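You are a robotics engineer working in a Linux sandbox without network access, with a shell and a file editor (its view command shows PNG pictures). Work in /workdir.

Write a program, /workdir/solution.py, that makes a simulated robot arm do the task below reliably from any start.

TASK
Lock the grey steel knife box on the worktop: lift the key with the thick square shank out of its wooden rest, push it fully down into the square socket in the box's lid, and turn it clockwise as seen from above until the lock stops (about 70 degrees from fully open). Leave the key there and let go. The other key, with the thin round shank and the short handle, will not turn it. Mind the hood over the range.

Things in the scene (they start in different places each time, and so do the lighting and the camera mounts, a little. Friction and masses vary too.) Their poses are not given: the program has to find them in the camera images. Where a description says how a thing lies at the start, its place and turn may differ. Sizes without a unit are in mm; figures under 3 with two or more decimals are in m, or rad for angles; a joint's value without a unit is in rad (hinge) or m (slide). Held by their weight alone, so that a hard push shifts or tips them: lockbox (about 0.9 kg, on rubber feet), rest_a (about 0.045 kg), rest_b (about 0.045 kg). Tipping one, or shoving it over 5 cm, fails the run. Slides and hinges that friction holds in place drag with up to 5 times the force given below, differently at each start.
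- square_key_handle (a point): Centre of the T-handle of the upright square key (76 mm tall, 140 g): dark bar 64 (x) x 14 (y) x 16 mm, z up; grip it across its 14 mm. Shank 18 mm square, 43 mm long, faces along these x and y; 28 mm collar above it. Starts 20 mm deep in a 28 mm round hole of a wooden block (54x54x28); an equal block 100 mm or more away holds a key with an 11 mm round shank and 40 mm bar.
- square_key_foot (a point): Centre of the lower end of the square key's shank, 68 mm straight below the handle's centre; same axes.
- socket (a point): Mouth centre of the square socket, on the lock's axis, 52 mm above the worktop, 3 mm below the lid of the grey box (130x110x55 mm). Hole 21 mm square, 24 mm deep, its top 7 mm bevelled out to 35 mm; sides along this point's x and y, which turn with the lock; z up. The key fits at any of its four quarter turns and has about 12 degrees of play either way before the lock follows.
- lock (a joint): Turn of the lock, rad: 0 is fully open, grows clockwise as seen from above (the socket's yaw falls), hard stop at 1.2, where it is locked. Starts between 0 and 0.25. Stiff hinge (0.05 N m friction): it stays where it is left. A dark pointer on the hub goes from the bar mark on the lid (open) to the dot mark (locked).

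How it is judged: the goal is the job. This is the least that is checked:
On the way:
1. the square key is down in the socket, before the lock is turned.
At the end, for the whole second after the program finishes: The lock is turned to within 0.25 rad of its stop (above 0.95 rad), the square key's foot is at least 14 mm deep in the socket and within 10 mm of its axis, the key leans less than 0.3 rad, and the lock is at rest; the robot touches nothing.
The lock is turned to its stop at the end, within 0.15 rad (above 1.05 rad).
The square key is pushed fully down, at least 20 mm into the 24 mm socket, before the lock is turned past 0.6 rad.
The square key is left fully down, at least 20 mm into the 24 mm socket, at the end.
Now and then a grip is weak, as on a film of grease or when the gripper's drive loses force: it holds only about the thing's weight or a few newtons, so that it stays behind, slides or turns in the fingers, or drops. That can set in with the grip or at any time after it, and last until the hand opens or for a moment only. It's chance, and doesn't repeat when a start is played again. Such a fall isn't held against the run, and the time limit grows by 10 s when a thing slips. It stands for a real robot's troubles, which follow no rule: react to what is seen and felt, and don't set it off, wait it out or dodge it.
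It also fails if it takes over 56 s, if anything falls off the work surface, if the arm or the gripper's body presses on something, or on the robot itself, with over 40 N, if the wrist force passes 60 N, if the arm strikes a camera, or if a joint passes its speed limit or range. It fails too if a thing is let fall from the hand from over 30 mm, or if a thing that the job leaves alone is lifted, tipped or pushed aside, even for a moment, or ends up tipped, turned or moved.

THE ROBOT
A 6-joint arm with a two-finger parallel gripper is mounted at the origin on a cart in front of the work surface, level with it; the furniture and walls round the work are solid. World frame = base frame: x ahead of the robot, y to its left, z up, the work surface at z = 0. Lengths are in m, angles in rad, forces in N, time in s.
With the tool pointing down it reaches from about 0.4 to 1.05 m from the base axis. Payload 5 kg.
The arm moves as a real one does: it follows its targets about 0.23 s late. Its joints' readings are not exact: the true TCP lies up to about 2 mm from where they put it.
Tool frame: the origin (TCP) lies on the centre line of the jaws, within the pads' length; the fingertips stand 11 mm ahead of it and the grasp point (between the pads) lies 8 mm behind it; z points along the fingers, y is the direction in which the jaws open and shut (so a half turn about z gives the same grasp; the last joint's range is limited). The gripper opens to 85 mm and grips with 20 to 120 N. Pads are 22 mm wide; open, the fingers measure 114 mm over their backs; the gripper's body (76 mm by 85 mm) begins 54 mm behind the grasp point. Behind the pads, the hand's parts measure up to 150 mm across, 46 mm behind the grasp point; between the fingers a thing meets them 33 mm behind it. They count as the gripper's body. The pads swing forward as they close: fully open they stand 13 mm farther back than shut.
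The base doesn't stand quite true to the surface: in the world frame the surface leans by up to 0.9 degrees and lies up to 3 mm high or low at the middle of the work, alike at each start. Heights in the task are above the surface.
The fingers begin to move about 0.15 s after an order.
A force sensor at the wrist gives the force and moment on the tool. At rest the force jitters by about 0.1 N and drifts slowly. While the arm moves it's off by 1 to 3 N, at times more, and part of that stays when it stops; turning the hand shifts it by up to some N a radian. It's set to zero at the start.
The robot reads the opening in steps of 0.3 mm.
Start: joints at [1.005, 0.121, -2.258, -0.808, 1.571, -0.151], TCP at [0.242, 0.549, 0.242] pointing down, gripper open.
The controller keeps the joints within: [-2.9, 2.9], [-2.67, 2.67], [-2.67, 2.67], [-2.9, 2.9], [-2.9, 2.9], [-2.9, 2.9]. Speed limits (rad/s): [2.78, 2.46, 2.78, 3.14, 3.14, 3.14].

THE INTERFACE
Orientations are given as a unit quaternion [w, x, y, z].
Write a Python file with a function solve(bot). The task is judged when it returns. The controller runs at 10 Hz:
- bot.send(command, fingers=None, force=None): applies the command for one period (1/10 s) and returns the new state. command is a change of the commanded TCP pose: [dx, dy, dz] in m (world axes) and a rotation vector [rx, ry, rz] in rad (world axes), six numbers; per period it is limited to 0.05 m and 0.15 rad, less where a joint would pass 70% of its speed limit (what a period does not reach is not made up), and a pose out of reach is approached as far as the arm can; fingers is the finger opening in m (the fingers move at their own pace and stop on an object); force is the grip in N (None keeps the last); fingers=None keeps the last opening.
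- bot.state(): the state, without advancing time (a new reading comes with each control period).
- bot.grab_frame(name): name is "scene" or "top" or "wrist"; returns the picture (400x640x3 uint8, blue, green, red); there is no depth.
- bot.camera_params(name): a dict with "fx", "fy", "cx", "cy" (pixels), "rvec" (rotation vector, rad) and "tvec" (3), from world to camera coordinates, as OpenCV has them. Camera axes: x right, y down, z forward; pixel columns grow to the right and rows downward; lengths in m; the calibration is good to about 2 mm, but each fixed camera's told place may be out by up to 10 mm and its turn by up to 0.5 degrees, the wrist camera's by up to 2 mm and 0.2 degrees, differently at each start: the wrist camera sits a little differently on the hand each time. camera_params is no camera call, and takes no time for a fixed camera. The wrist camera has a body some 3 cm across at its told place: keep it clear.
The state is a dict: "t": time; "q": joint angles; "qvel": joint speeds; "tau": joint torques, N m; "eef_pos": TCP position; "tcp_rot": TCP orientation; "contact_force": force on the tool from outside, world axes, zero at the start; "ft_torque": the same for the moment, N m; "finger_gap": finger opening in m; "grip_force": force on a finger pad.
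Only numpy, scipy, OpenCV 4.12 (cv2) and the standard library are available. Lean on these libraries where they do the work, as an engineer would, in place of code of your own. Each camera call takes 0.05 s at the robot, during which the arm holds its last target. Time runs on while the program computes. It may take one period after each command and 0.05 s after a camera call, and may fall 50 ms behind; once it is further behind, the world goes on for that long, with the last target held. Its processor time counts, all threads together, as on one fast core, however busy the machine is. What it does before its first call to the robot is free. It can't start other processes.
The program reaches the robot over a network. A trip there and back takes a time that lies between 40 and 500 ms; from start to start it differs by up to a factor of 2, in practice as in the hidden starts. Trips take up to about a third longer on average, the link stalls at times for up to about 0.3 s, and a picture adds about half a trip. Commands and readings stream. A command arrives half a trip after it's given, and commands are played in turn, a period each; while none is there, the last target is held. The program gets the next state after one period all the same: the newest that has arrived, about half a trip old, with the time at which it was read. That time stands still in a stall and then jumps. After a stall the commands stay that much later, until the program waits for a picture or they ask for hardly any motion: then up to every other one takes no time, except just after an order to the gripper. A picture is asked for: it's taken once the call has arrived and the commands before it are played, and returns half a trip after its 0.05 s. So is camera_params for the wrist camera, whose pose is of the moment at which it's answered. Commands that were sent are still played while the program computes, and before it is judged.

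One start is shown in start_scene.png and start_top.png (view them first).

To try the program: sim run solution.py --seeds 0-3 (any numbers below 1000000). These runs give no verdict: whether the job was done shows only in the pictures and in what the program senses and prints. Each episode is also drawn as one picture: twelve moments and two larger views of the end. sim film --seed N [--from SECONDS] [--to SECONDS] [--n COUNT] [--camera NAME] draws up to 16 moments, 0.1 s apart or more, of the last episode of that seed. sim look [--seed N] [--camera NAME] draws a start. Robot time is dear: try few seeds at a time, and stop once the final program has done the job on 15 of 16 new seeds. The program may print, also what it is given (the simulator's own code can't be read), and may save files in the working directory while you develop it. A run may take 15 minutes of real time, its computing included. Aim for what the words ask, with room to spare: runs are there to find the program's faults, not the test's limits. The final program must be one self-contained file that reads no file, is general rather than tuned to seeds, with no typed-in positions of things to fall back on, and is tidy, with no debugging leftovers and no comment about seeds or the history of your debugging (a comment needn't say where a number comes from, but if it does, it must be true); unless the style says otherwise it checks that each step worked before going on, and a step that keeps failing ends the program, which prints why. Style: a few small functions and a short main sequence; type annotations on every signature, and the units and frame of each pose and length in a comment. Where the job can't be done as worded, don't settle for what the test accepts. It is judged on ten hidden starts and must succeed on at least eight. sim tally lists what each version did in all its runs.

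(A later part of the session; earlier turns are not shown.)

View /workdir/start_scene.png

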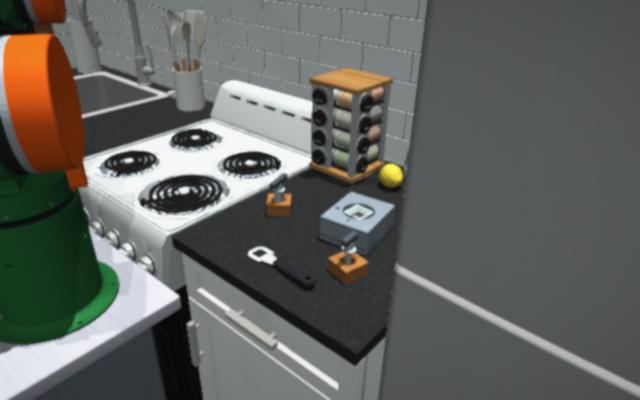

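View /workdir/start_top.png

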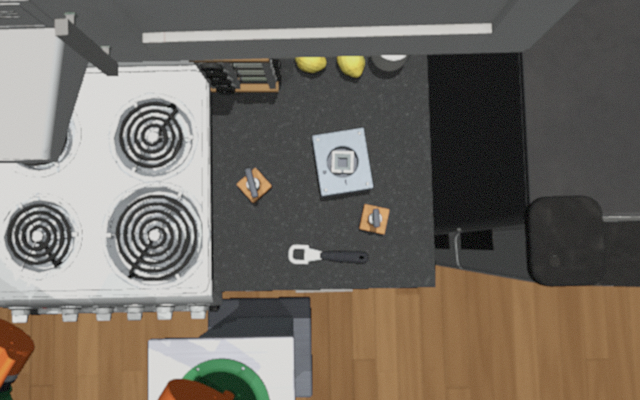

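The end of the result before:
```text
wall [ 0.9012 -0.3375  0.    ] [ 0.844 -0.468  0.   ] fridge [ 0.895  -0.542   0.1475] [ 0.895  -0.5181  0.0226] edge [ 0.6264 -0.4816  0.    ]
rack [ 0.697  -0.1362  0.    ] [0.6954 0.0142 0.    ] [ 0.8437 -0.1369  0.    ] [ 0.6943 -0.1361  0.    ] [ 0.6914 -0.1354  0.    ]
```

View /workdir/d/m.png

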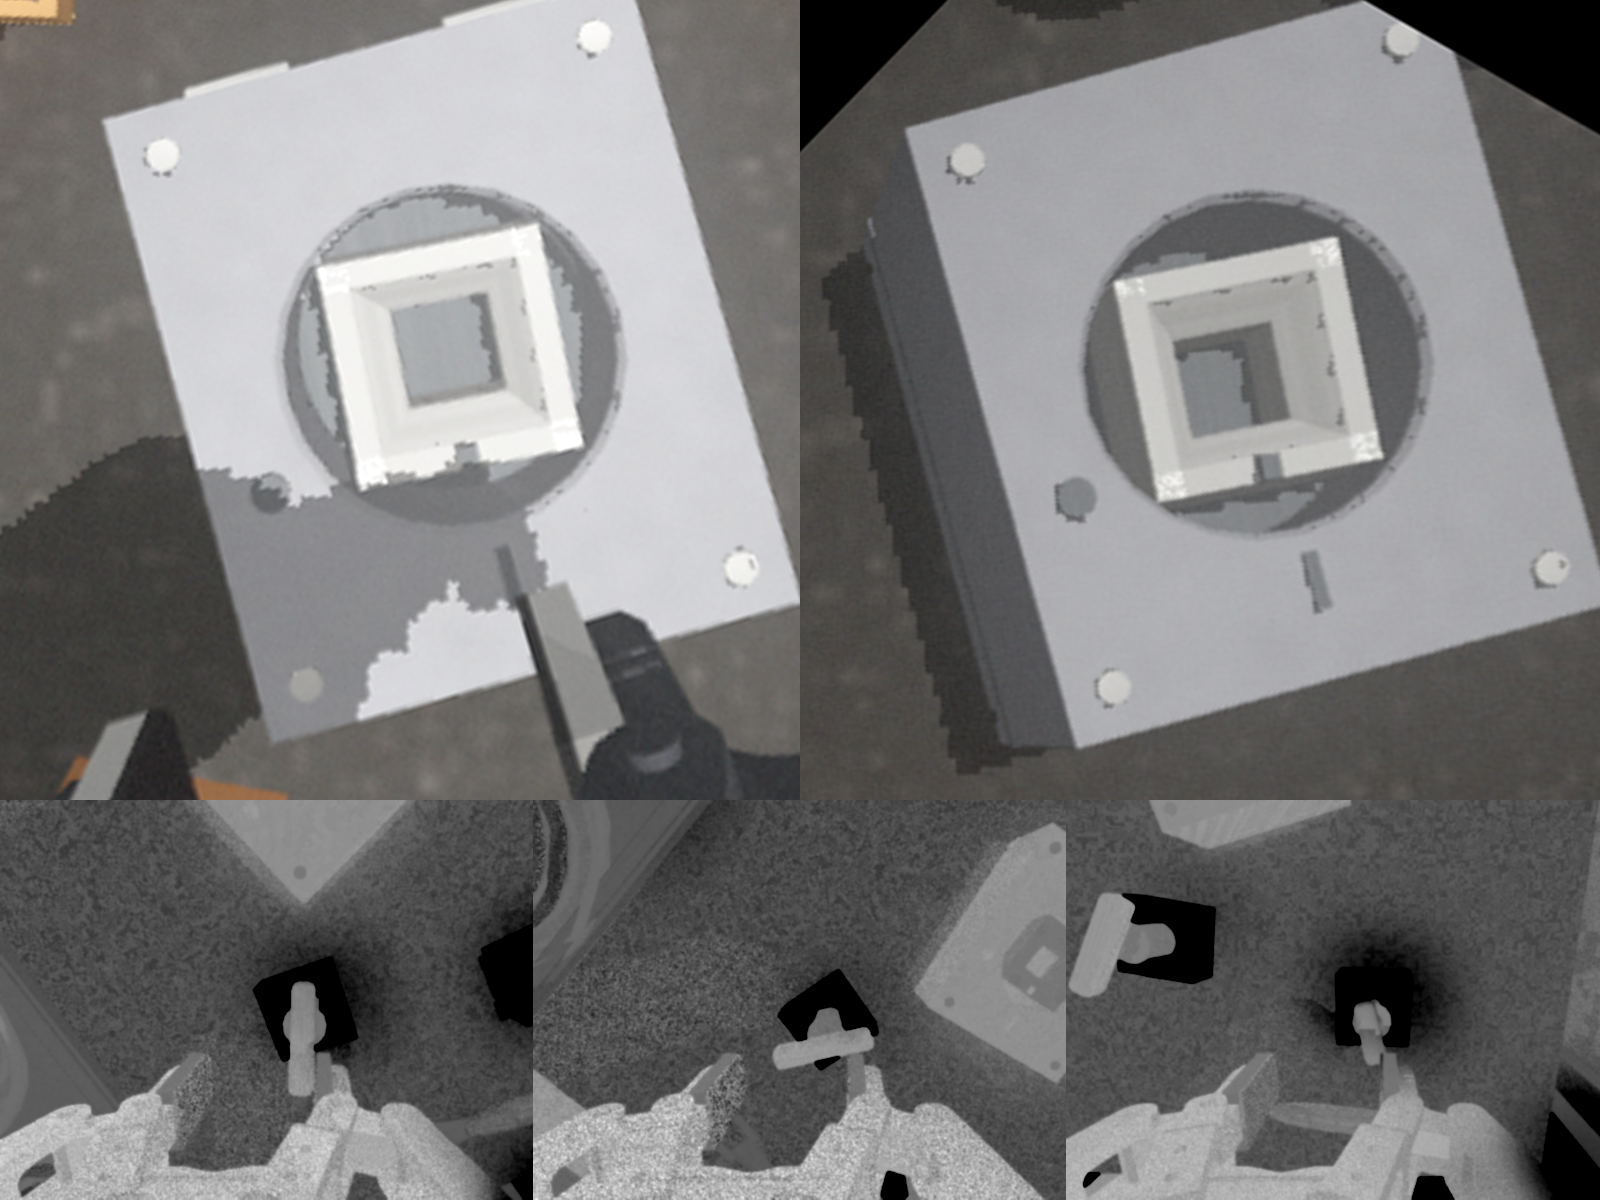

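```bash
cd /workdir; cat > vis.py <<'E'
from dataclasses import dataclass
from itertools import product
import cv2
import numpy as np
from scipy.optimize import differential_evolution
from scipy.spatial.transform import Rotation
Array=np.ndarray
cv2.setNumThreads(1)
def pose(xyz=(0,0,0), yaw=0.0, pitch=0.0, roll=0.0):
    out=np.eye(4); out[:3,:3]=Rotation.from_euler("ZYX",[yaw,pitch,roll]).as_matrix(); out[:3,3]=xyz; return out
def yaw_of(p): return float(np.arctan2(p[1,0],p[0,0]))
def cuboid(size,z=0.0): return np.array(list(product((-.5,.5),repeat=3)))*size+(0,0,z)
def disc(radius,z):
    a=np.linspace(0,2*np.pi,32,endpoint=False); return np.c_[radius*np.cos(a),radius*np.sin(a),np.full(32,z)]
def bar(length,r=0.004):
    ball=np.array([v for v in product((-1,-.4,0,.4,1),repeat=3) if max(map(abs,v))==1])
    ball=r*ball/np.linalg.norm(ball,axis=1,keepdims=True)
    return (cuboid(np.array([length,.014,.016])-2*r,.068)[:,None]+ball).reshape(-1,3)
LID=[cuboid((.130,.110,0),.003),disc(.0345,.003)]
HUB=[cuboid((.045,.045,0))]
REST=[cuboid((.054,.054,0),.028)]
@dataclass
class View:
    image: Array
    matrix: Array
    def project(self,pts):
        h=pts@self.matrix[:,:3].T+self.matrix[:,3]; return h[...,:2]/h[...,2:]
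def mkview(im,c):
    K=np.array([[c['fx'],0,c['cx']],[0,c['fy'],c['cy']],[0,0,1]])
    return View(im,K@np.c_[cv2.Rodrigues(c['rvec'])[0],c['tvec']])
def outline(view,parts,at,solid=False):
    local=View(view.image,view.matrix@at); segs=[];front=[]
    for cloud in parts:
        px=np.float32(local.project(cloud)); ring=cloud[cv2.convexHull(px,returnPoints=False)[:,0]]
        ring=np.vstack([ring,ring[:1]]); uv=local.project(ring)
        arc=np.r_[0,np.cumsum(np.linalg.norm(np.diff(uv,axis=0),axis=1))]
        u=np.linspace(0,arc[-1],60)
        pts=np.stack([np.interp(u,arc,c) for c in ring.T],1)
        seg=np.stack([pts[:-1],pts[1:]],1)
        keep=[all(cv2.pointPolygonTest(h,tuple(m),True)<-1.5 for h in front) for m in local.project(seg.mean(1))]
        segs.append(seg[keep])
        if solid: front.append(np.float32(uv))
    return np.vstack(segs)
def grads(im,sigma):
    f=np.log(cv2.GaussianBlur(im.astype(np.float32),(0,0),sigma)+10)
    ch=cv2.merge([f[...,1],4*(f[...,0]-f[...,2])])
    return cv2.merge([cv2.Sobel(ch,-1,1,0),cv2.Sobel(ch,-1,0,1)])*(sigma/8)
def fit(view,parts,guess,span,sigmas=(3,1),solid=False,gens=30):
    span=np.array(span,float);free=span>0
    def poses(x):
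        v=np.zeros((x.shape[1],6));v[:,free]=x.T
        T=np.tile(np.eye(4),(len(v),1,1));T[:,:3,:3]=Rotation.from_rotvec(v[:,3:]).as_matrix();T[:,:3,3]=v[:,:3];return guess@T
    for sigma in sigmas:
        g=grads(view.image,sigma);seg=outline(view,parts,guess,solid).reshape(-1,3)
        seg=np.c_[seg,np.ones(len(seg))].T.astype(np.float32)
        def cost(x):
            h=np.float32(view.matrix@poses(x))@seg;u=h[:,0]/h[:,2];v=h[:,1]/h[:,2]
            du=u[:,1::2]-u[:,::2];dv=v[:,1::2]-v[:,::2];n=np.hypot(du,dv)[...,None];
            s=cv2.remap(g,u[:,::2]+du/2,v[:,::2]+dv/2,cv2.INTER_LINEAR)
            du=du[...,None]/n;dv=dv[...,None]/n
            a=np.abs(s[...,:2]*dv-s[...,2:]*du)-np.abs(s[...,:2]*du+s[...,2:]*dv)
            a=np.maximum(a,0).sum(-1)
            return -(a/(a+.08)).mean(1)
        r=differential_evolution(cost,np.c_[-span,span][free],popsize=25,maxiter=gens,tol=0,polish=False,vectorized=True,updating='deferred',rng=0,strategy='randtobest1bin',recombination=.9,mutation=(.4,.9))
        guess=poses(r.x[:,None])[0];span=span*.3
    return guess,-r.fun
def draw(view,parts,at,im,k=3,solid=False,col=(0,255,0)):
    for m in view.project(outline(View(view.image,view.matrix@at),parts,np.eye(4),solid).mean(1)@at[:3,:3].T+at[:3,3]):
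        cv2.circle(im,tuple(np.int32((m+.5)*k)),1,col,-1)
E
cat > t5.py <<'E'
from vis import *
import pickle,time
np.set_printoptions(suppress=True,precision=4,linewidth=150)
l,p=pickle.load(open('d/ex1.pkl','rb'));d={x[0]:mkview(x[1],x[2]) for x in p}
for n in ['top','key3','box','box2']:
    t=time.process_time()
    T,s=fit(d[n],LID,pose((.61,-.215,.052),.2),[.02,.02,.006*(n!='top'),0,0,.15])
    H,s2=fit(d[n],HUB,T@pose(yaw=-.6),[.001,.001,0,0,0,.8],(1.5,1))
    print(n,T[:3,3],yaw_of(T),s,H[:3,3],yaw_of(T)-yaw_of(H),s2,time.process_time()-t)
for r in (.002,.004,.006):
  print(r)
  for n in ['top','ov','key','key2','key3','other','box2']:
    KEY=[bar(.064,r)]
    T,s=fit(d[n],KEY,pose((.47,-.147,.008),-.4),[.018,.018,.005*(n!='top'),0,0,.3],solid=True)
    T2,s2=fit(d[n],[bar(.04,r)],pose((.47,-.147,.008),-.4),[.018,.018,.005*(n!='top'),0,0,.3],solid=True)
    B,s3=fit(d[n],REST,pose((.47,-.147,.0),-.1),[.018,.018,.005*(n!='top'),0,0,.3])
    print(n,T[:3,3],round(yaw_of(T),3),round(s,3),round(s2,3),B[:3,3],s3)
for n in ['key','key2','key3','other','box2']:
    T,s=fit(d[n],[bar(.064)],pose((.47,-.147,.008),-.4),[.018,.018,.005*(n!='top'),0,0,.3],solid=True)
    C,s=fit(d[n],[disc(.014,.047)],T,[.001,.001,.008,0,0,0]);print((np.linalg.inv(T)@C)[:3,3],s)
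E
OMP_NUM_THREADS=1 python t5.py; python -c "import scipy;print(scipy.__version__)"
```

```text
top [ 0.6127 -0.2144  0.052 ] 0.26796683235722507 0.6623674631118774 [ 0.6123 -0.2147  0.052 ] 0.0688722979048067 0.67005854845047 0.131627911
key3 [ 0.6171 -0.226   0.0493] 0.2734367997746199 0.5819048881530762 [ 0.6169 -0.2259  0.0493] 0.07394730848167955 0.6365671753883362 0.137520376
box [ 0.6185 -0.2251  0.0486] 0.270008701279476 0.5426591038703918 [ 0.6182 -0.2249  0.0486] 0.07793185950260037 0.5962836742401123 0.14025319800000002
box2 [ 0.6181 -0.2265  0.0488] 0.25979686402836033 0.521338939666748 [ 0.6181 -0.2267  0.0488] 0.06385308562207931 0.49536606669425964 0.14167816900000008
0.002
top [ 0.4699 -0.1295  0.008 ] -0.39 0.673 0.689 [ 0.4707 -0.1464  0.    ] 0.7989161014556885
ov [ 0.4761 -0.1555  0.0016] -0.533 0.74 0.692 [ 0.4787 -0.1593  0.0065] 0.8243144154548645
key [ 0.4766 -0.1547  0.0015] -0.531 0.725 0.676 [ 0.4799 -0.1572  0.0046] 0.7976905703544617
key2 [ 0.4766 -0.1548  0.0015] -0.536 0.697 0.653 [ 0.4803 -0.1574  0.0034] 0.7694604396820068
key3 [ 0.4752 -0.1577  0.0015] -0.535 0.583 0.515 [ 0.48   -0.1551  0.0065] 0.683889627456665
other [ 0.4768 -0.1541  0.0015] -0.539 0.495 0.445 [ 0.4779 -0.1603  0.0018] 0.6972154378890991
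box2 [ 0.4859 -0.1506  0.0085] -0.226 0.41 0.472 [ 0.4806 -0.1581  0.0035] 0.6585855484008789
0.004
top [ 0.4706 -0.1262  0.008 ] -0.249 0.721 0.704 [ 0.4707 -0.1464  0.    ] 0.7989161014556885
ov [ 0.4762 -0.1556  0.0015] -0.535 0.772 0.693 [ 0.4787 -0.1593  0.0065] 0.8243144154548645
key [ 0.4774 -0.1551  0.0041] -0.539 0.752 0.688 [ 0.4799 -0.1572  0.0046] 0.7976905703544617
key2 [ 0.4765 -0.1548  0.0017] -0.545 0.721 0.547 [ 0.4803 -0.1574  0.0034] 0.7694604396820068
key3 [ 0.4753 -0.1575  0.0015] -0.535 0.724 0.607 [ 0.48   -0.1551  0.0065] 0.683889627456665
other [ 0.4767 -0.154   0.0016] -0.533 0.724 0.558 [ 0.4779 -0.1603  0.0018] 0.6972154378890991
box2 [ 0.4745 -0.1572  0.0015] -0.527 0.656 0.525 [ 0.4806 -0.1581  0.0035] 0.6585855484008789
0.006
top [ 0.4706 -0.1261  0.008 ] -0.234 0.756 0.71 [ 0.4707 -0.1464  0.    ] 0.7989161014556885
ov [ 0.4761 -0.1558  0.0048] -0.537 0.767 0.693 [ 0.4787 -0.1593  0.0065] 0.8243144154548645
key [ 0.4773 -0.155   0.0047] -0.537 0.741 0.699 [ 0.4799 -0.1572  0.0046] 0.7976905703544617
key2 [ 0.4774 -0.1553  0.0055] -0.541 0.719 0.534 [ 0.4803 -0.1574  0.0034] 0.7694604396820068
key3 [ 0.4761 -0.1567  0.0046] -0.528 0.724 0.62 [ 0.48   -0.1551  0.0065] 0.683889627456665
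other [ 0.4773 -0.1596  0.0088] -0.531 0.667 0.543 [ 0.4779 -0.1603  0.0018] 0.6972154378890991
box2 [ 0.4785 -0.1572  0.0067] -0.53 0.678 0.552 [ 0.4806 -0.1581  0.0035] 0.6585855484008789
[-0.0008 -0.0007 -0.002 ] 0.5879887342453003
[ 0.0002 -0.0003  0.0007] 0.5480632185935974
[ 0.0004  0.0013 -0.0104] 0.3833194673061371
[-0.0011  0.0004 -0.0041] 0.44285035133361816
[ 0.0007 -0.0007  0.0004] 0.3084239661693573
1.16.1
```

```bash
cd /workdir; cat > t6.py <<'E'
from vis import *
import pickle,time
np.set_printoptions(suppress=True,precision=4,linewidth=150)
l,p=pickle.load(open('d/ex1.pkl','rb'));d={x[0]:mkview(x[1],x[2]) for x in p}
out=[]
KEY=[bar(.064,.005),np.vstack([disc(.014,.047),disc(.014,.043)])]
for n in ['ov','key','key2','key3','other','box2']:
    T,s=fit(d[n],KEY,pose((.476,-.155,.005),-.5),[.008,.008,.008,0,0,.2],solid=True)
    B,s3=fit(d[n],[cuboid((.054,.054,.028),.014)],pose((.476,-.155,-.003),-.1),[.008,.008,.005,0,0,.3])
    print(n,T[:3,3],round(yaw_of(T),3),round(s,3),B[:3,3],s3)
    im=cv2.resize(d[n].image,None,fx=4,fy=4,interpolation=cv2.INTER_CUBIC);draw(d[n],KEY,T,im,4,True);draw(d[n],REST,B,im,4,col=(255,0,0))
    c=np.int32(d[n].project(T[:3,3]+[0,0,.05])*4);x=max(0,c[0]-300);out.append(im[c[1]-300:c[1]+300,x:x+600])
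cv2.imwrite('d/m.png',np.vstack([np.hstack(out[:3]),np.hstack(out[3:])]))
E
OMP_NUM_THREADS=1 python t6.py
```

View /workdir/d/m.png

```text
ov [ 0.4757 -0.1554  0.0024] -0.54 0.808 [ 0.4763 -0.1571  0.0006] 0.8421397805213928
key [ 0.4767 -0.1546  0.0024] -0.539 0.812 [ 0.4771 -0.1561 -0.0006] 0.8331024050712585
key2 [ 0.4767 -0.1549  0.0025] -0.546 0.772 [ 0.4767 -0.1559 -0.0035] 0.8272722363471985
key3 [ 0.4736 -0.1583 -0.0022] -0.534 0.681 [ 0.4759 -0.1574 -0.0017] 0.7391419410705566
other [ 0.4767 -0.1547  0.0028] -0.532 0.644 [ 0.4767 -0.1567 -0.0033] 0.7458537220954895
box2 [ 0.4729 -0.1574 -0.0006] -0.53 0.592 [ 0.4787 -0.1585  0.0005] 0.7646195888519287
```

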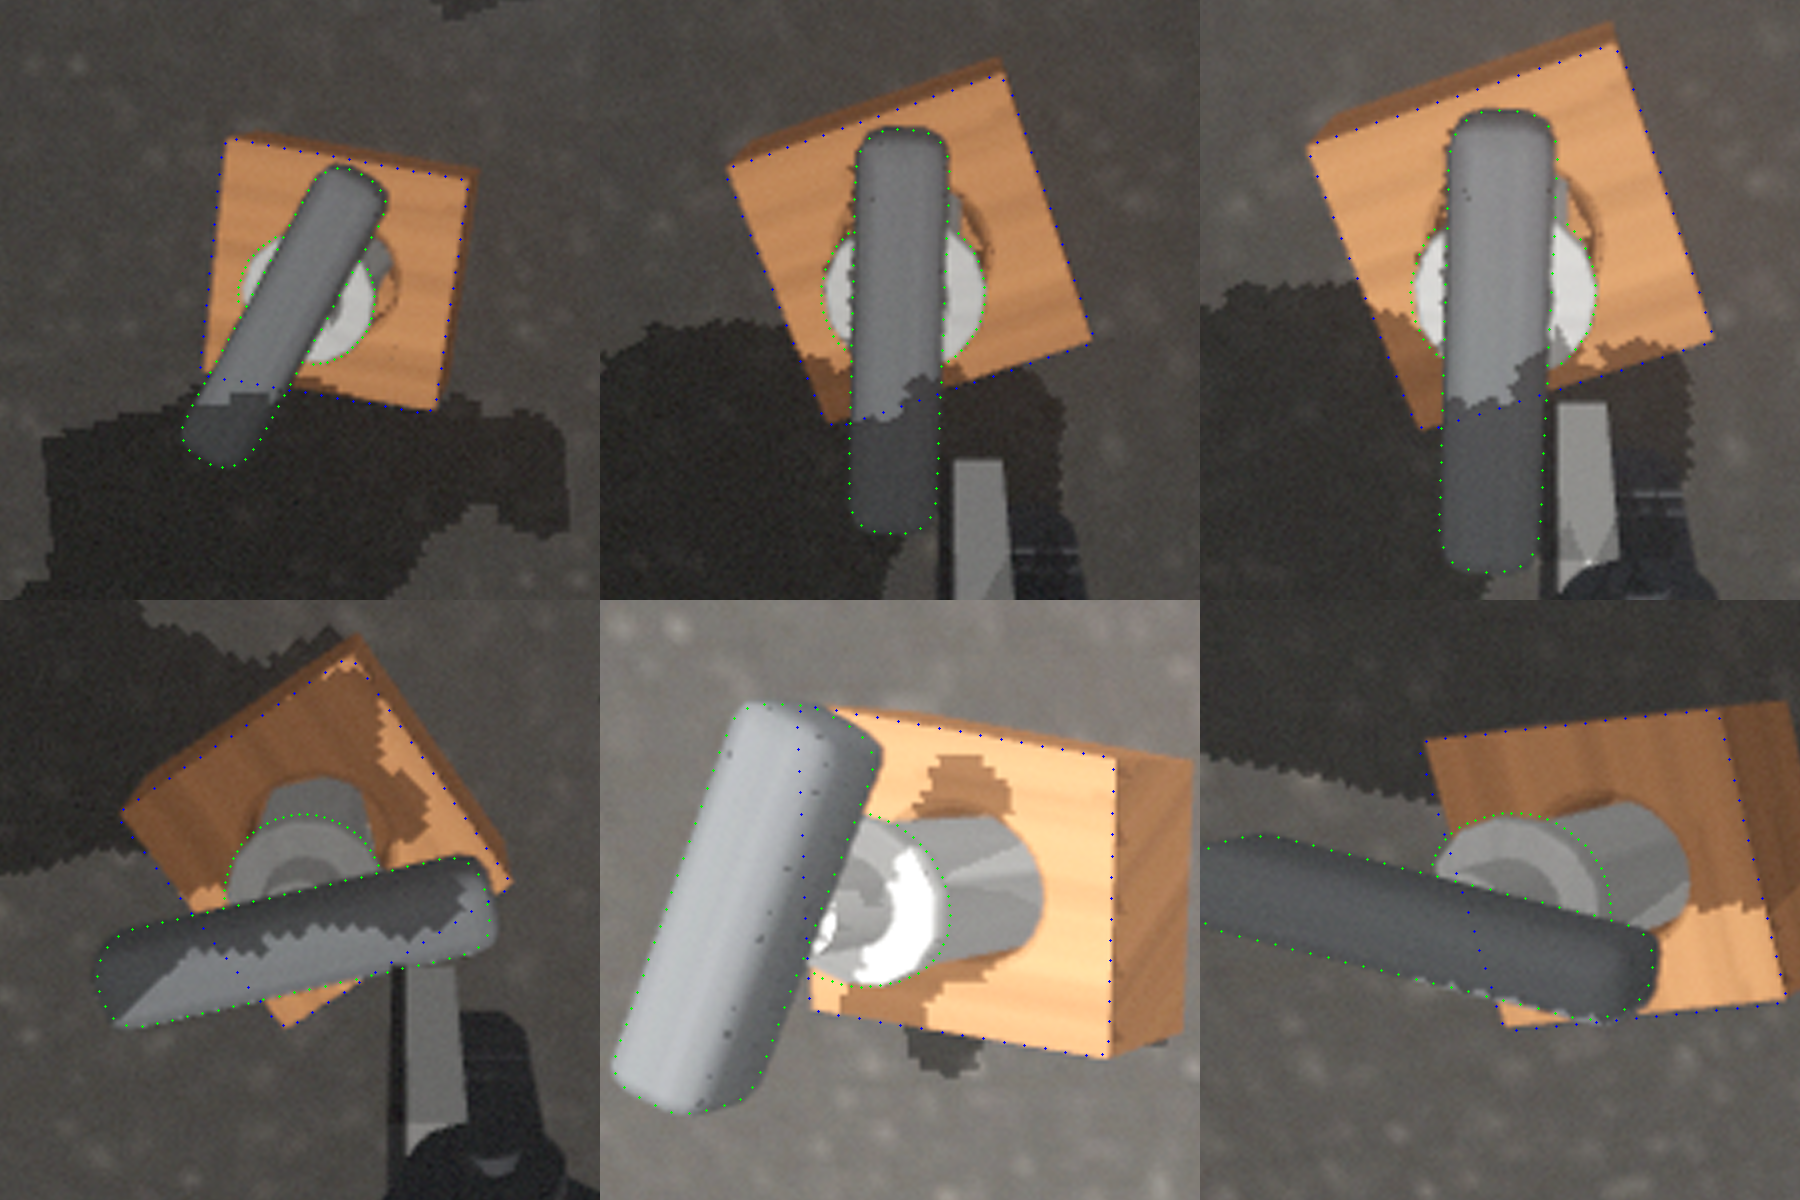

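```bash
cd /workdir; cat vis.py > probe.py; cat >> probe.py <<'E'
import pickle
def solve(bot):
    np.set_printoptions(suppress=True,precision=4,linewidth=150)
    log=[];pics=[];Ro=Rotation
    s=bot.state()
    cp=np.array(s['eef_pos']); cr=Ro.from_quat(np.roll(s['tcp_rot'],-1));tag0=''
    def send(d,**k):
        s=bot.send(d,**k); log.append((s,cp.copy(),tag0)); return s
    def go(p,yaw,v=0.25,w=0.9,**k):
        nonlocal cp,cr
        R=Ro.from_euler('z',yaw)*Ro.from_euler('x',np.pi)
        d=np.array(p)-cp; r=(R*cr.inv()).as_rotvec()
        n=int(np.ceil(15*max(np.linalg.norm(d)/v,np.linalg.norm(r)/w)))+1
        u=np.linspace(0,1,n+1);u=u*u*(3-2*u)
        for f in np.diff(u):
            cp=cp+d*f; send(np.r_[d*f,r*f],**k)
        cr=R
    def wait(n,**k):
        for _ in range(n): s=send(np.zeros(6),**k)
        return s
    def pic(tag,n='wrist'):
        wait(7); im=bot.grab_frame(n); p=bot.camera_params(n); s=send(np.zeros(6)); pics.append((tag,im,p,s))
        print(tag,round(s['t'],2),(s['eef_pos']-cp).round(4),s['contact_force'].round(2),s['ft_torque'].round(3),s['finger_gap'],s['grip_force'])
    go([0.45,0.28,0.18],0.6,fingers=0.05,v=.4); go([0.52,-0.05,0.16],0.0,v=.4)
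    k=np.array([.4765,-.155,.004]);S=np.array([.6183,-.2255,.0487]);y=.195
    go(k+[0,0,.12],-.54);pic('hover')
    go(k+[0,0,.064],-.54,v=.08);pic('open')
    tag0='close';wait(8,fingers=0,force=25);pic('grip')
    tag0='lift';go(k+[0,0,.128],-.54,v=.1);pic('lift')
    tag0='carry';go(S+[0,0,.064+.015],y);pic('over')
    tag0='ins';go(S+[0,0,.064-.018],y,v=.02);wait(5)
    f0=wait(1)['contact_force'][2]
    tag0='push'
    for i in range(50):
        go(cp-[0,0,.0005],y,v=1)
        if log[-1][0]['contact_force'][2]-f0>12: break
    pic('down');go(cp+[0,0,.001],y)
    tag0='turn';go(cp,y-1.2,w=.7);wait(5)
    tag0='stop'
    for i in range(20):
        go(cp,y-1.2-.015*(i+1),w=1)
        if abs(log[-1][0]['ft_torque'][2])>.45: break
    y=y-1.2-.015*(i+1);pic('turned');go(cp,y+.08);tag0='rel';wait(8,fingers=.05);go(cp+[0,0,.06],y+.08);pic('end')
    go(S+[-.03,0,.12],0);pic('end2')
    pickle.dump((log,pics),open('d/ex2.pkl','wb'))
E
sim run probe.py --seeds 1; python -c "
import pickle,cv2,numpy as np
from scipy.spatial.transform import Rotation as Ro
np.set_printoptions(suppress=True,precision=3,linewidth=150)
l,p=pickle.load(open('d/ex2.pkl','rb'))
for i,(s,c,t) in enumerate(l):
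  if t and (i%2==0 or t in('push',)): print(t,round(s['t'],1),((s['eef_pos']-c)*1e3).round(1),round(c[2]*1e3,1),round(Ro.from_quat(np.roll(s['tcp_rot'],-1)).as_euler('ZYX')[0],3),s['contact_force'].round(1),s['ft_torque'],round(s['finger_gap']*1e3,1),round(s['grip_force'],1))
I=[x[1] for x in p]
cv2.imwrite('d/m.png',np.vstack([np.hstack(I[i:i+3]) for i in (0,3,6)]))"
```

View /workdir/d/m.png

```text
seed 1: ran (35.19 s)
  peaks (forces smoothed over 0.04 s; joint_speed as a share of its limit): {'wrist_N': 27.5, 'joint_speed': 0.26}
  printed:
    hover 4.76 [0.0001 0.0001 0.0002] [-3.23  0.76 -0.02] [ 0.012  0.021 -0.041] 0.049932 0.0
    open 6.94 [ 0.     -0.      0.0002] [-3.29  0.95  0.08] [ 0.004  0.016 -0.025] 0.049932 0.0
    grip 8.7 [ 0.0001 -0.0001  0.0003] [-3.99  1.07  3.4 ] [ 0.02   0.14  -0.034] 0.013432 29.00484189391136
    lift 10.77 [-0.0001 -0.      0.0001] [-3.21  0.65 -1.58] [-0.001  0.009 -0.035] 0.013432 28.290086835622787
    over 13.14 [-0.0001  0.0001  0.0001] [-2.16 -0.23 -1.17] [ 0.005  0.015 -0.018] 0.013432 28.28790172934532
    down 20.57 [ 0.0012 -0.0006  0.0019] [-8.41  2.25 22.89] [0.589 1.446 0.004] 0.013432 31.258724480867386
    turned 28.19 [0.0013 0.     0.0009] [-7.14 10.94 21.98] [1.775 0.816 0.582] 0.013432 39.03201475739479
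    end 30.77 [-0.0003  0.0001 -0.0002] [-3.99  2.25  0.04] [ 0.017  0.02  -0.042] 0.049932 0.0
    end2 33.85 [0.     0.     0.0002] [-2.15 -0.31  0.04] [ 0.013  0.017 -0.029] 0.049932 0.0
seed 1 drawn, picture: /workdir/pics/film_3_1.png
1 run
close 7.0 [ 0.  -0.   0.2] 68.0 -0.54 [-3.2  0.8  0. ] [ 0.008  0.023 -0.038] 49.9 0.0
close 7.2 [ 0.  -0.   0.2] 68.0 -0.54 [-3.3  0.7  0.1] [-0.006  0.016 -0.024] 38.0 0.0
close 7.4 [ 0.1 -0.1  0.3] 68.0 -0.54 [-3.8  0.7  0.8] [-0.009  0.11  -0.028] 13.4 28.6
close 7.6 [ 0.1 -0.1  0.3] 68.0 -0.54 [-3.8  1.   0.9] [-0.006  0.127 -0.038] 13.4 28.6
close 7.8 [ 0.1 -0.1  0.3] 68.0 -0.54 [-3.9  0.9  3.3] [ 0.009  0.136 -0.037] 13.4 29.0
close 8.0 [ 0.1 -0.1  0.3] 68.0 -0.54 [-3.9  0.8  3.4] [ 0.011  0.138 -0.046] 13.4 29.0
close 8.2 [ 0.1 -0.1  0.3] 68.0 -0.54 [-3.8  1.1  3.2] [ 0.01   0.144 -0.035] 13.4 29.0
close 8.4 [ 0.1 -0.1  0.3] 68.0 -0.54 [-4.   1.1  3.4] [-0.002  0.143 -0.034] 13.4 29.0
lift 8.8 [ 0.1 -0.1 -1.2] 69.5 -0.54 [-4.   1.   3.2] [ 0.005  0.145 -0.032] 13.4 29.0
lift 9.0 [ -0.2   0.  -11.3] 79.7 -0.54 [-3.8  0.8 -1.9] [ 0.013  0.029 -0.027] 13.4 28.3
lift 9.2 [  0.3  -0.2 -19.8] 95.6 -0.54 [-2.9  1.  -1.2] [ 0.019  0.018 -0.042] 13.4 28.3
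lift 9.4 [  0.6  -0.3 -20.4] 112.8 -0.54 [-3.7  1.3 -2.2] [ 0.023  0.029 -0.035] 13.4 28.3
lift 9.6 [  1.   -0.6 -17.5] 126.4 -0.54 [-3.7  1.3 -1.1] [-0.     0.028 -0.041] 13.4 28.3
lift 9.8 [ 1.4 -0.8 -7.1] 132.0 -0.54 [-2.9  0.2 -0.4] [ 0.019  0.027 -0.038] 13.4 28.3
lift 10.0 [ 0.9 -0.5 -0.4] 132.0 -0.54 [-3.4  0.8 -1.3] [ 0.02   0.023 -0.026] 13.4 28.3
lift 10.2 [-0.3  0.1 -1.3] 132.0 -0.54 [-3.1  0.7 -1.1] [ 0.008  0.017 -0.031] 13.4 28.3
lift 10.4 [-0.4  0.2 -0.9] 132.0 -0.54 [-3.3  0.7 -1.4] [-0.02   0.016 -0.035] 13.4 28.3
lift 10.8 [-0.1 -0.   0.1] 132.0 -0.54 [-3.2  0.6 -1.6] [-0.001  0.009 -0.035] 13.4 28.3
carry 11.0 [-8.   3.9  0.3] 131.8 -0.54 [-3.3  0.8 -1.2] [ 0.002  0.024 -0.021] 13.4 28.3
carry 11.2 [-23.2  11.6   1.1] 131.1 -0.508 [-4.3  0.7 -1.2] [ 0.026  0.056 -0.031] 13.4 28.3
carry 11.4 [-34.9  17.4   1.6] 130.3 -0.43 [-3.1  1.2 -0.5] [ 0.021  0.043 -0.027] 13.4 28.3
carry 11.6 [-40.8  20.3   1.5] 129.4 -0.304 [-3.9 -0.1 -1.7] [ 0.01   0.027 -0.031] 13.4 28.3
carry 11.8 [-38.2  19.    1.3] 128.6 -0.149 [-2.7  0.2 -1.3] [-0.004  0.023 -0.02 ] 13.4 28.3
carry 12.0 [-30.1  14.9   0.9] 127.9 -0.004 [-1.9 -2.5 -0.8] [-0.017 -0.007 -0.009] 13.4 28.3
carry 12.2 [-15.3   7.6   0.2] 127.7 0.112 [-2.7  0.  -1. ] [-0.035 -0.003  0.009] 13.4 28.3
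carry 12.4 [-3.2  1.5 -0.4] 127.7 0.174 [-1.9 -0.9 -1.7] [-0.019 -0.009 -0.011] 13.4 28.3
carry 12.6 [-1.3  0.6 -0.2] 127.7 0.191 [-2.1 -0.2 -1.2] [-0.005  0.012  0.01 ] 13.4 28.3
carry 12.8 [-0.3  0.1  0.6] 127.7 0.194 [-2.3 -0.3 -1.2] [-0.001  0.006 -0.017] 13.4 28.3
carry 13.1 [-0.1  0.1  0.1] 127.7 0.195 [-2.2 -0.2 -1.2] [ 0.005  0.015 -0.018] 13.4 28.3
ins 13.3 [0.  0.  0.7] 127.1 0.195 [-2.2 -0.1 -1.2] [-0.002  0.014 -0.006] 13.4 28.3
ins 13.5 [-0.1  0.1  1.8] 125.6 0.195 [-2.3 -0.2 -1.3] [-0.01   0.026 -0.011] 13.4 28.3
ins 13.7 [-0.1  0.1  2.9] 123.2 0.195 [-2.1 -0.2 -1.3] [-0.011  0.008 -0.009] 13.4 28.3
ins 13.9 [-0.1  0.1  3.7] 120.2 0.195 [-2.2 -0.2 -1.5] [-0.007  0.013 -0.007] 13.4 28.3
ins 14.1 [0.  0.1 4.4] 116.8 0.195 [-2.2 -0.3 -1.1] [-0.017  0.025 -0.009] 13.4 28.3
ins 14.3 [0.1 0.1 5. ] 113.1 0.195 [-2.3 -0.6 -1.1] [-0.01   0.015 -0.009] 13.4 28.3
ins 14.5 [0.  0.1 5.2] 109.3 0.195 [-2.3 -0.1 -1.5] [-0.001  0.009 -0.008] 13.4 28.3
ins 14.7 [0.  0.1 5.2] 105.6 0.195 [-2.4 -0.2 -1.2] [-0.014 -0.004 -0.027] 13.4 28.3
ins 14.9 [0.  0.1 4.7] 102.2 0.195 [-2.4 -0.5 -1.5] [0.007 0.005 0.004] 13.4 28.3
ins 15.1 [0.  0.1 4.2] 99.2 0.195 [-2.1 -0.6 -1.1] [ 0.002  0.023 -0.018] 13.4 28.3
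ins 15.3 [0.  0.1 3.6] 96.8 0.195 [-2.1 -0.5 -1.6] [-0.016  0.023 -0.006] 13.4 28.3
ins 15.5 [0.  0.1 2.6] 95.3 0.195 [-2.2 -0.2 -1.4] [-0.009  0.001 -0.003] 13.4 28.3
ins 15.7 [0.  0.1 1.3] 94.7 0.195 [-2.1 -0.1 -1.6] [ 0.007  0.017 -0.015] 13.4 28.3
ins 15.9 [0.1 0.  0.6] 94.7 0.195 [-2.3 -0.3 -1.3] [ 0.003  0.023 -0.009] 13.4 28.3
ins 16.1 [0.1 0.  0.3] 94.7 0.195 [-2.3 -0.3 -1.4] [-0.009  0.011 -0.027] 13.4 28.3
ins 16.3 [0.1 0.  0.3] 94.7 0.195 [-2.2 -0.4 -1.4] [0.002 0.011 0.012] 13.4 28.3
push 16.4 [0.1 0.  0.5] 94.5 0.195 [-2.2 -0.4 -1.2] [-0.001  0.01  -0.01 ] 13.4 28.3
push 16.5 [0.  0.1 0.7] 94.2 0.195 [-2.2 -0.2 -1.4] [-0.009  0.008 -0.013] 13.4 28.3
push 16.6 [0.1 0.1 0.9] 94.0 0.195 [-2.1 -0.4 -1.4] [-0.005  0.029 -0.008] 13.4 28.3
push 16.7 [0.  0.1 0.9] 93.7 0.195 [-2.1 -0.2 -1.1] [-0.     0.009 -0.007] 13.4 28.3
push 16.8 [-0.   0.1  0.9] 93.5 0.195 [-2.1 -0.4 -1.5] [-0.006  0.021 -0.005] 13.4 28.3
push 16.9 [-0.   0.1  0.8] 93.2 0.195 [-2.2 -0.4 -1. ] [-0.007  0.004 -0.006] 13.4 28.3
push 17.0 [0.1 0.  0.9] 93.0 0.195 [-2.  -0.5 -1.2] [-0.002  0.025  0.004] 13.4 28.3
push 17.1 [0.1 0.  1. ] 92.7 0.195 [-2.2 -0.4 -1.4] [-0.009  0.011  0.   ] 13.4 28.3
push 17.2 [0.1 0.1 1. ] 92.5 0.195 [-2.1 -0.3 -1.5] [ 0.007  0.014 -0.011] 13.4 28.3
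push 17.3 [0.  0.1 1. ] 92.2 0.195 [-2.4 -0.4 -1.6] [-0.016  0.027 -0.013] 13.4 28.3
push 17.4 [0.  0.1 0.9] 92.0 0.195 [-2.2 -0.3 -1.2] [-0.02   0.007 -0.009] 13.4 28.3
push 17.5 [-0.   0.1  0.9] 91.7 0.195 [-2.1 -0.1 -1.2] [-0.013  0.01  -0.015] 13.4 28.3
push 17.6 [-0.   0.1  0.9] 91.5 0.195 [-2.2 -0.3 -1.4] [-0.021  0.035 -0.006] 13.4 28.3
push 17.7 [ 0.1 -0.   1. ] 91.2 0.195 [-2.1  0.  -1.3] [ 0.002  0.013 -0.004] 13.4 28.3
push 17.8 [ 0.1 -0.   1. ] 91.0 0.195 [-2.1 -0.1 -1.3] [-0.009  0.006 -0.015] 13.4 28.3
push 17.9 [ 0.1 -0.   1. ] 90.7 0.195 [-2.   0.1 -1.3] [-0.     0.01  -0.005] 13.4 28.3
push 18.0 [0. 0. 1.] 90.5 0.195 [-2.1 -0.2 -1.3] [ 0.002  0.028 -0.016] 13.4 28.3
push 18.1 [-0.   0.   0.9] 90.2 0.195 [-2.1 -0.4 -1.4] [-0.002  0.005 -0.012] 13.4 28.3
push 18.2 [-0.1  0.1  0.9] 90.0 0.195 [-2.2 -0.3 -1.1] [ 0.007  0.027 -0.008] 13.4 28.3
push 18.3 [-0.   0.   0.9] 89.7 0.195 [-1.9 -0.2 -1.2] [-0.009  0.002 -0.009] 13.4 28.3
push 18.4 [ 0.1 -0.   1. ] 89.5 0.195 [-2.1 -0.2 -0.9] [-0.006  0.013 -0.01 ] 13.4 28.3
push 18.5 [ 0.1 -0.   1. ] 89.2 0.195 [-2.2 -0.3 -0.9] [-0.028  0.01   0.003] 13.4 28.3
push 18.6 [0. 0. 1.] 89.0 0.195 [-2.  -0.5 -1.1] [-0.016  0.017 -0.009] 13.4 28.3
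push 18.7 [0. 0. 1.] 88.7 0.195 [-2.  -0.7 -1.2] [-0.013  0.026 -0.013] 13.4 28.3
push 18.8 [-0.   0.   0.9] 88.5 0.195 [-2.3 -0.2 -1.2] [-0.013  0.019 -0.028] 13.4 28.3
push 18.9 [-0.1  0.1  0.9] 88.2 0.195 [-2.1 -0.5 -1.3] [-0.007  0.024 -0.01 ] 13.4 28.3
push 19.0 [ 0.1 -0.   1. ] 88.0 0.195 [-2.4 -0.3  0.4] [ 0.05   0.099 -0.006] 13.4 28.5
push 19.1 [ 0.2 -0.1  1.2] 87.7 0.195 [-2.7 -0.   3.1] [ 0.132  0.225 -0.003] 13.4 28.8
push 19.2 [ 0.3 -0.1  1.4] 87.5 0.195 [-3.4  0.9  7.1] [ 0.255  0.383 -0.004] 13.4 29.3
push 19.3 [ 0.5 -0.2  1.6] 87.2 0.195 [-4.   0.8  9.7] [ 0.302  0.49  -0.013] 13.4 29.5
push 19.4 [ 0.6 -0.3  1.8] 87.0 0.195 [-4.4  1.4 12.2] [ 0.384  0.647 -0.013] 13.4 29.9
push 19.5 [ 0.8 -0.4  2. ] 86.7 0.195 [-5.3  0.9 14.8] [0.367 0.796 0.01 ] 13.4 30.2
push 19.6 [ 0.9 -0.5  2. ] 86.7 0.195 [-6.3  1.6 17.6] [ 0.458  1.033 -0.018] 13.4 30.6
push 19.7 [ 1.1 -0.5  1.9] 86.7 0.195 [-7.3  2.  20.9] [ 0.543  1.219 -0.006] 13.4 31.0
push 19.8 [ 1.2 -0.6  1.9] 86.7 0.195 [-7.9  2.1 22.5] [ 0.573  1.349 -0.011] 13.4 31.2
push 19.9 [ 1.2 -0.6  1.9] 86.7 0.195 [-8.6  2.6 23.5] [ 0.657  1.473 -0.009] 13.4 31.3
push 20.0 [ 1.2 -0.6  1.9] 86.7 0.195 [-8.4  2.1 23. ] [ 0.559  1.425 -0.023] 13.4 31.2
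push 20.1 [ 1.2 -0.6  1.9] 86.7 0.195 [-8.4  2.2 22.9] [0.603 1.444 0.   ] 13.4 31.2
push 20.2 [ 1.2 -0.6  1.9] 86.7 0.195 [-8.4  2.2 22.8] [0.594 1.442 0.001] 13.4 31.3
push 20.6 [ 1.2 -0.6  1.9] 86.7 0.195 [-8.4  2.3 22.9] [0.589 1.446 0.004] 13.4 31.3
push 20.7 [ 1.2 -0.6  1.4] 87.2 0.195 [-8.3  2.4 22.7] [ 0.584  1.444 -0.011] 13.4 31.3
push 20.8 [ 1.2 -0.6  0.9] 87.7 0.195 [-8.3  2.3 23.1] [ 0.588  1.446 -0.003] 13.4 31.3
turn 21.0 [ 1.2 -0.6  0.9] 87.7 0.195 [-8.2  2.2 23.5] [0.535 1.398 0.011] 13.4 31.3
turn 21.2 [ 1.1 -0.6  0.9] 87.7 0.182 [-6.8  1.  18.6] [0.237 1.091 0.059] 13.4 30.8
turn 21.4 [ 1.1 -0.6  0.9] 87.7 0.138 [-8.7  0.7 20.3] [0.236 1.5   0.104] 13.4 31.0
turn 21.6 [ 1.  -0.6  0.9] 87.7 0.068 [-11.7   0.6  21.8] [0.241 1.987 0.117] 13.4 31.3
turn 21.8 [ 1.  -0.6  0.9] 87.7 -0.023 [-13.1   4.7  24.1] [1.046 2.341 0.186] 13.4 31.9
turn 22.0 [ 1.  -0.6  0.9] 87.7 -0.134 [-13.1   6.   23.9] [1.277 2.296 0.19 ] 13.4 31.9
turn 22.2 [ 1.  -0.6  0.9] 87.7 -0.258 [-12.7   7.2  24.4] [1.438 2.218 0.183] 13.4 32.1
turn 22.4 [ 1.  -0.5  0.9] 87.7 -0.389 [-13.1   7.3  23.7] [1.545 2.171 0.199] 13.4 32.0
turn 22.6 [ 1.1 -0.4  0.9] 87.7 -0.52 [-11.8   8.8  23.8] [1.7   2.035 0.164] 13.4 32.0
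turn 22.8 [ 1.1 -0.3  0.9] 87.7 -0.646 [-12.    9.3  24.2] [1.813 1.913 0.167] 13.4 32.0
turn 23.0 [ 1.1 -0.3  0.9] 87.7 -0.761 [-11.1  10.5  24. ] [1.931 1.738 0.171] 13.4 32.0
turn 23.2 [ 1.2 -0.3  0.9] 87.7 -0.857 [-10.4  10.4  23. ] [1.994 1.585 0.155] 13.4 32.0
turn 23.4 [ 1.2 -0.2  0.9] 87.7 -0.932 [-10.7  10.9  23.4] [2.004 1.482 0.151] 13.4 32.0
turn 23.6 [ 1.2 -0.1  0.9] 87.7 -0.979 [-10.2  11.4  22.8] [2.031 1.401 0.157] 13.4 32.0
turn 23.8 [ 1.2 -0.1  0.9] 87.7 -0.998 [-9.7 11.  22.8] [1.967 1.396 0.144] 13.4 32.0
turn 24.0 [ 1.2 -0.2  0.9] 87.7 -1.002 [-9.7 11.3 22.9] [1.968 1.396 0.157] 13.4 32.0
stop 24.2 [ 1.2 -0.1  0.9] 87.7 -1.003 [-10.   11.   22.9] [1.993 1.383 0.141] 13.4 32.0
stop 24.4 [ 1.2 -0.1  0.9] 87.7 -1.013 [-9.7 11.  22.7] [2.013 1.356 0.148] 13.4 32.0
stop 24.6 [ 1.2 -0.1  0.9] 87.7 -1.027 [-9.7 11.2 22.7] [2.045 1.294 0.157] 13.4 32.0
stop 24.8 [ 1.2 -0.1  0.9] 87.7 -1.041 [-9.  11.7 22.5] [2.06  1.255 0.146] 13.4 32.0
stop 25.0 [ 1.2 -0.1  0.9] 87.7 -1.057 [-9.2 11.2 22.5] [2.013 1.29  0.159] 13.4 32.0
stop 25.2 [ 1.2 -0.1  0.9] 87.7 -1.072 [-9.1 11.5 22.9] [2.022 1.236 0.154] 13.4 32.0
stop 25.4 [ 1.2 -0.1  0.9] 87.7 -1.086 [-9.  11.8 22.6] [2.066 1.187 0.13 ] 13.4 32.0
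stop 25.6 [ 1.2 -0.1  0.9] 87.7 -1.101 [-8.6 11.7 22.5] [2.088 1.139 0.134] 13.4 32.0
stop 25.8 [ 1.2 -0.1  0.9] 87.7 -1.116 [-8.9 11.5 22.6] [2.046 1.155 0.151] 13.4 32.0
stop 26.0 [ 1.3 -0.1  0.9] 87.7 -1.132 [-8.6 11.9 22.8] [2.051 1.091 0.16 ] 13.4 32.0
stop 26.2 [ 1.2 -0.1  0.9] 87.7 -1.147 [-8.4 12.  22.5] [2.09  1.047 0.15 ] 13.4 32.0
stop 26.4 [ 1.2 -0.1  0.9] 87.7 -1.161 [-8.  12.1 22.3] [2.097 0.994 0.145] 13.4 32.0
stop 26.6 [ 1.2 -0.1  0.9] 87.7 -1.177 [-8.1 12.  22.3] [2.1   1.013 0.238] 13.4 32.7
stop 26.8 [ 1.3 -0.1  0.9] 87.7 -1.191 [-8.  12.  22.7] [2.113 0.964 0.302] 13.4 33.6
stop 27.0 [1.3 0.  0.9] 87.7 -1.206 [-8.1 11.7 22.5] [2.041 0.981 0.365] 13.4 35.0
stop 27.2 [ 1.3 -0.   1. ] 87.7 -1.218 [-7.5 11.8 22.4] [2.028 0.941 0.465] 13.4 36.1
stop 27.4 [ 1.3 -0.   0.9] 87.7 -1.232 [-7.5 10.6 22. ] [1.757 0.852 0.527] 13.4 38.1
stop 27.6 [1.3 0.  0.9] 87.7 -1.239 [-7.  10.6 21.8] [1.773 0.801 0.57 ] 13.4 38.7
stop 27.8 [1.3 0.  1. ] 87.7 -1.241 [-7.3 10.6 22. ] [1.777 0.816 0.574] 13.4 38.9
stop 28.2 [1.3 0.  0.9] 87.7 -1.241 [-7.1 10.9 22. ] [1.775 0.816 0.582] 13.4 39.0
stop 28.4 [1.3 0.  0.9] 87.7 -1.241 [-7.2 10.9 22. ] [1.792 0.805 0.586] 13.4 39.0
rel 28.6 [ 1.3 -0.   0.9] 87.7 -1.204 [-8.6 10.3 22.5] [1.748 1.152 0.097] 13.4 32.1
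rel 28.8 [0.9 0.2 0.4] 87.7 -1.174 [-3.4  2.2  0.6] [-0.008  0.008 -0.064] 26.9 0.0
rel 29.0 [0.7 0.2 0.2] 87.7 -1.166 [-3.5  2.3  0.3] [ 0.028  0.026 -0.043] 49.9 0.0
rel 29.2 [0.6 0.1 0.2] 87.7 -1.165 [-3.6  2.2  0.2] [ 0.018  0.015 -0.047] 49.9 0.0
rel 29.4 [ 0.2  0.1 -6. ] 93.9 -1.165 [-3.5  2.3  0.3] [ 0.002  0.017 -0.055] 49.9 0.0
rel 29.6 [ -1.    0.5 -35.8] 126.6 -1.165 [-2.7  2.2 -0.9] [ 0.008  0.011 -0.054] 49.9 0.0
rel 29.8 [ -0.5   0.3 -32.7] 147.7 -1.165 [-4.6  2.4 -0.7] [ 0.013  0.01  -0.05 ] 49.9 0.0
rel 30.0 [ 1.7 -1.  -1.7] 147.7 -1.165 [-2.8  2.4  0.6] [-0.001  0.047 -0.053] 49.9 0.0
rel 30.2 [-0.1  0.  -1.1] 147.7 -1.165 [-3.9  2.2 -0.3] [ 0.021  0.021 -0.038] 49.9 0.0
rel 30.4 [-1.   0.5 -2.9] 147.7 -1.165 [-3.5  2.4 -0.1] [ 0.024  0.033 -0.061] 49.9 0.0
rel 30.8 [-0.3  0.1 -0.2] 147.7 -1.165 [-4.   2.2  0. ] [ 0.017  0.02  -0.042] 49.9 0.0
rel 31.0 [ 0.4  0.2 -0.7] 148.2 -1.164 [-3.5  2.1 -0.2] [ 0.005  0.023 -0.058] 49.9 0.0
rel 31.2 [ 2.6  0.  -1.4] 149.7 -1.141 [-3.7  2.2 -0. ] [ 0.023  0.004 -0.06 ] 49.9 0.0
rel 31.4 [ 4.9 -0.6 -1.3] 151.9 -1.073 [-3.7  2.   0.9] [ 0.009  0.034 -0.056] 49.9 0.0
rel 31.6 [ 5.8 -0.5 -2.1] 154.5 -0.967 [-3.1  1.7 -0.6] [ 0.011  0.029 -0.051] 49.9 0.0
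rel 31.8 [ 6.6 -0.5 -2.6] 157.5 -0.836 [-3.3  0.8  0.2] [ 0.009  0.015 -0.035] 49.9 0.0
rel 32.0 [ 6.8 -0.5 -2.7] 160.4 -0.68 [-3.8  1.6 -0.5] [ 0.008  0.018 -0.045] 49.9 0.0
rel 32.2 [ 6.7 -0.6 -2.5] 163.3 -0.517 [-3.1  0.1  0.1] [ 0.013  0.025 -0.037] 49.9 0.0
rel 32.4 [ 6.1 -0.6 -2.1] 165.7 -0.359 [-3.   1.1 -0.3] [ 0.012  0.024 -0.027] 49.9 0.0
rel 32.6 [ 4.9 -0.6 -1.2] 167.5 -0.212 [-2.5 -0.1 -0.4] [-0.012  0.028 -0.025] 49.9 0.0
rel 32.8 [ 3.5 -0.6 -0.1] 168.6 -0.101 [-3.1  0.5  0.2] [-0.01   0.009  0.003] 49.9 0.0
rel 33.0 [ 1.9 -0.6  1. ] 168.7 -0.033 [-2.9 -0.1  0.6] [ 0.003  0.018 -0.003] 49.9 0.0
rel 33.2 [ 0.5 -0.2  0.5] 168.7 -0.007 [-2.6 -0.1  0.1] [-0.005  0.009 -0.027] 49.9 0.0
rel 33.4 [ 0.1 -0.1  0.2] 168.7 -0.001 [-2.5 -0.2  0.1] [ 0.004  0.005 -0.013] 49.9 0.0
rel 33.6 [ 0.  -0.   0.1] 168.7 -0.0 [-2.5 -0.3  0.2] [-0.008  0.012 -0.014] 49.9 0.0
```

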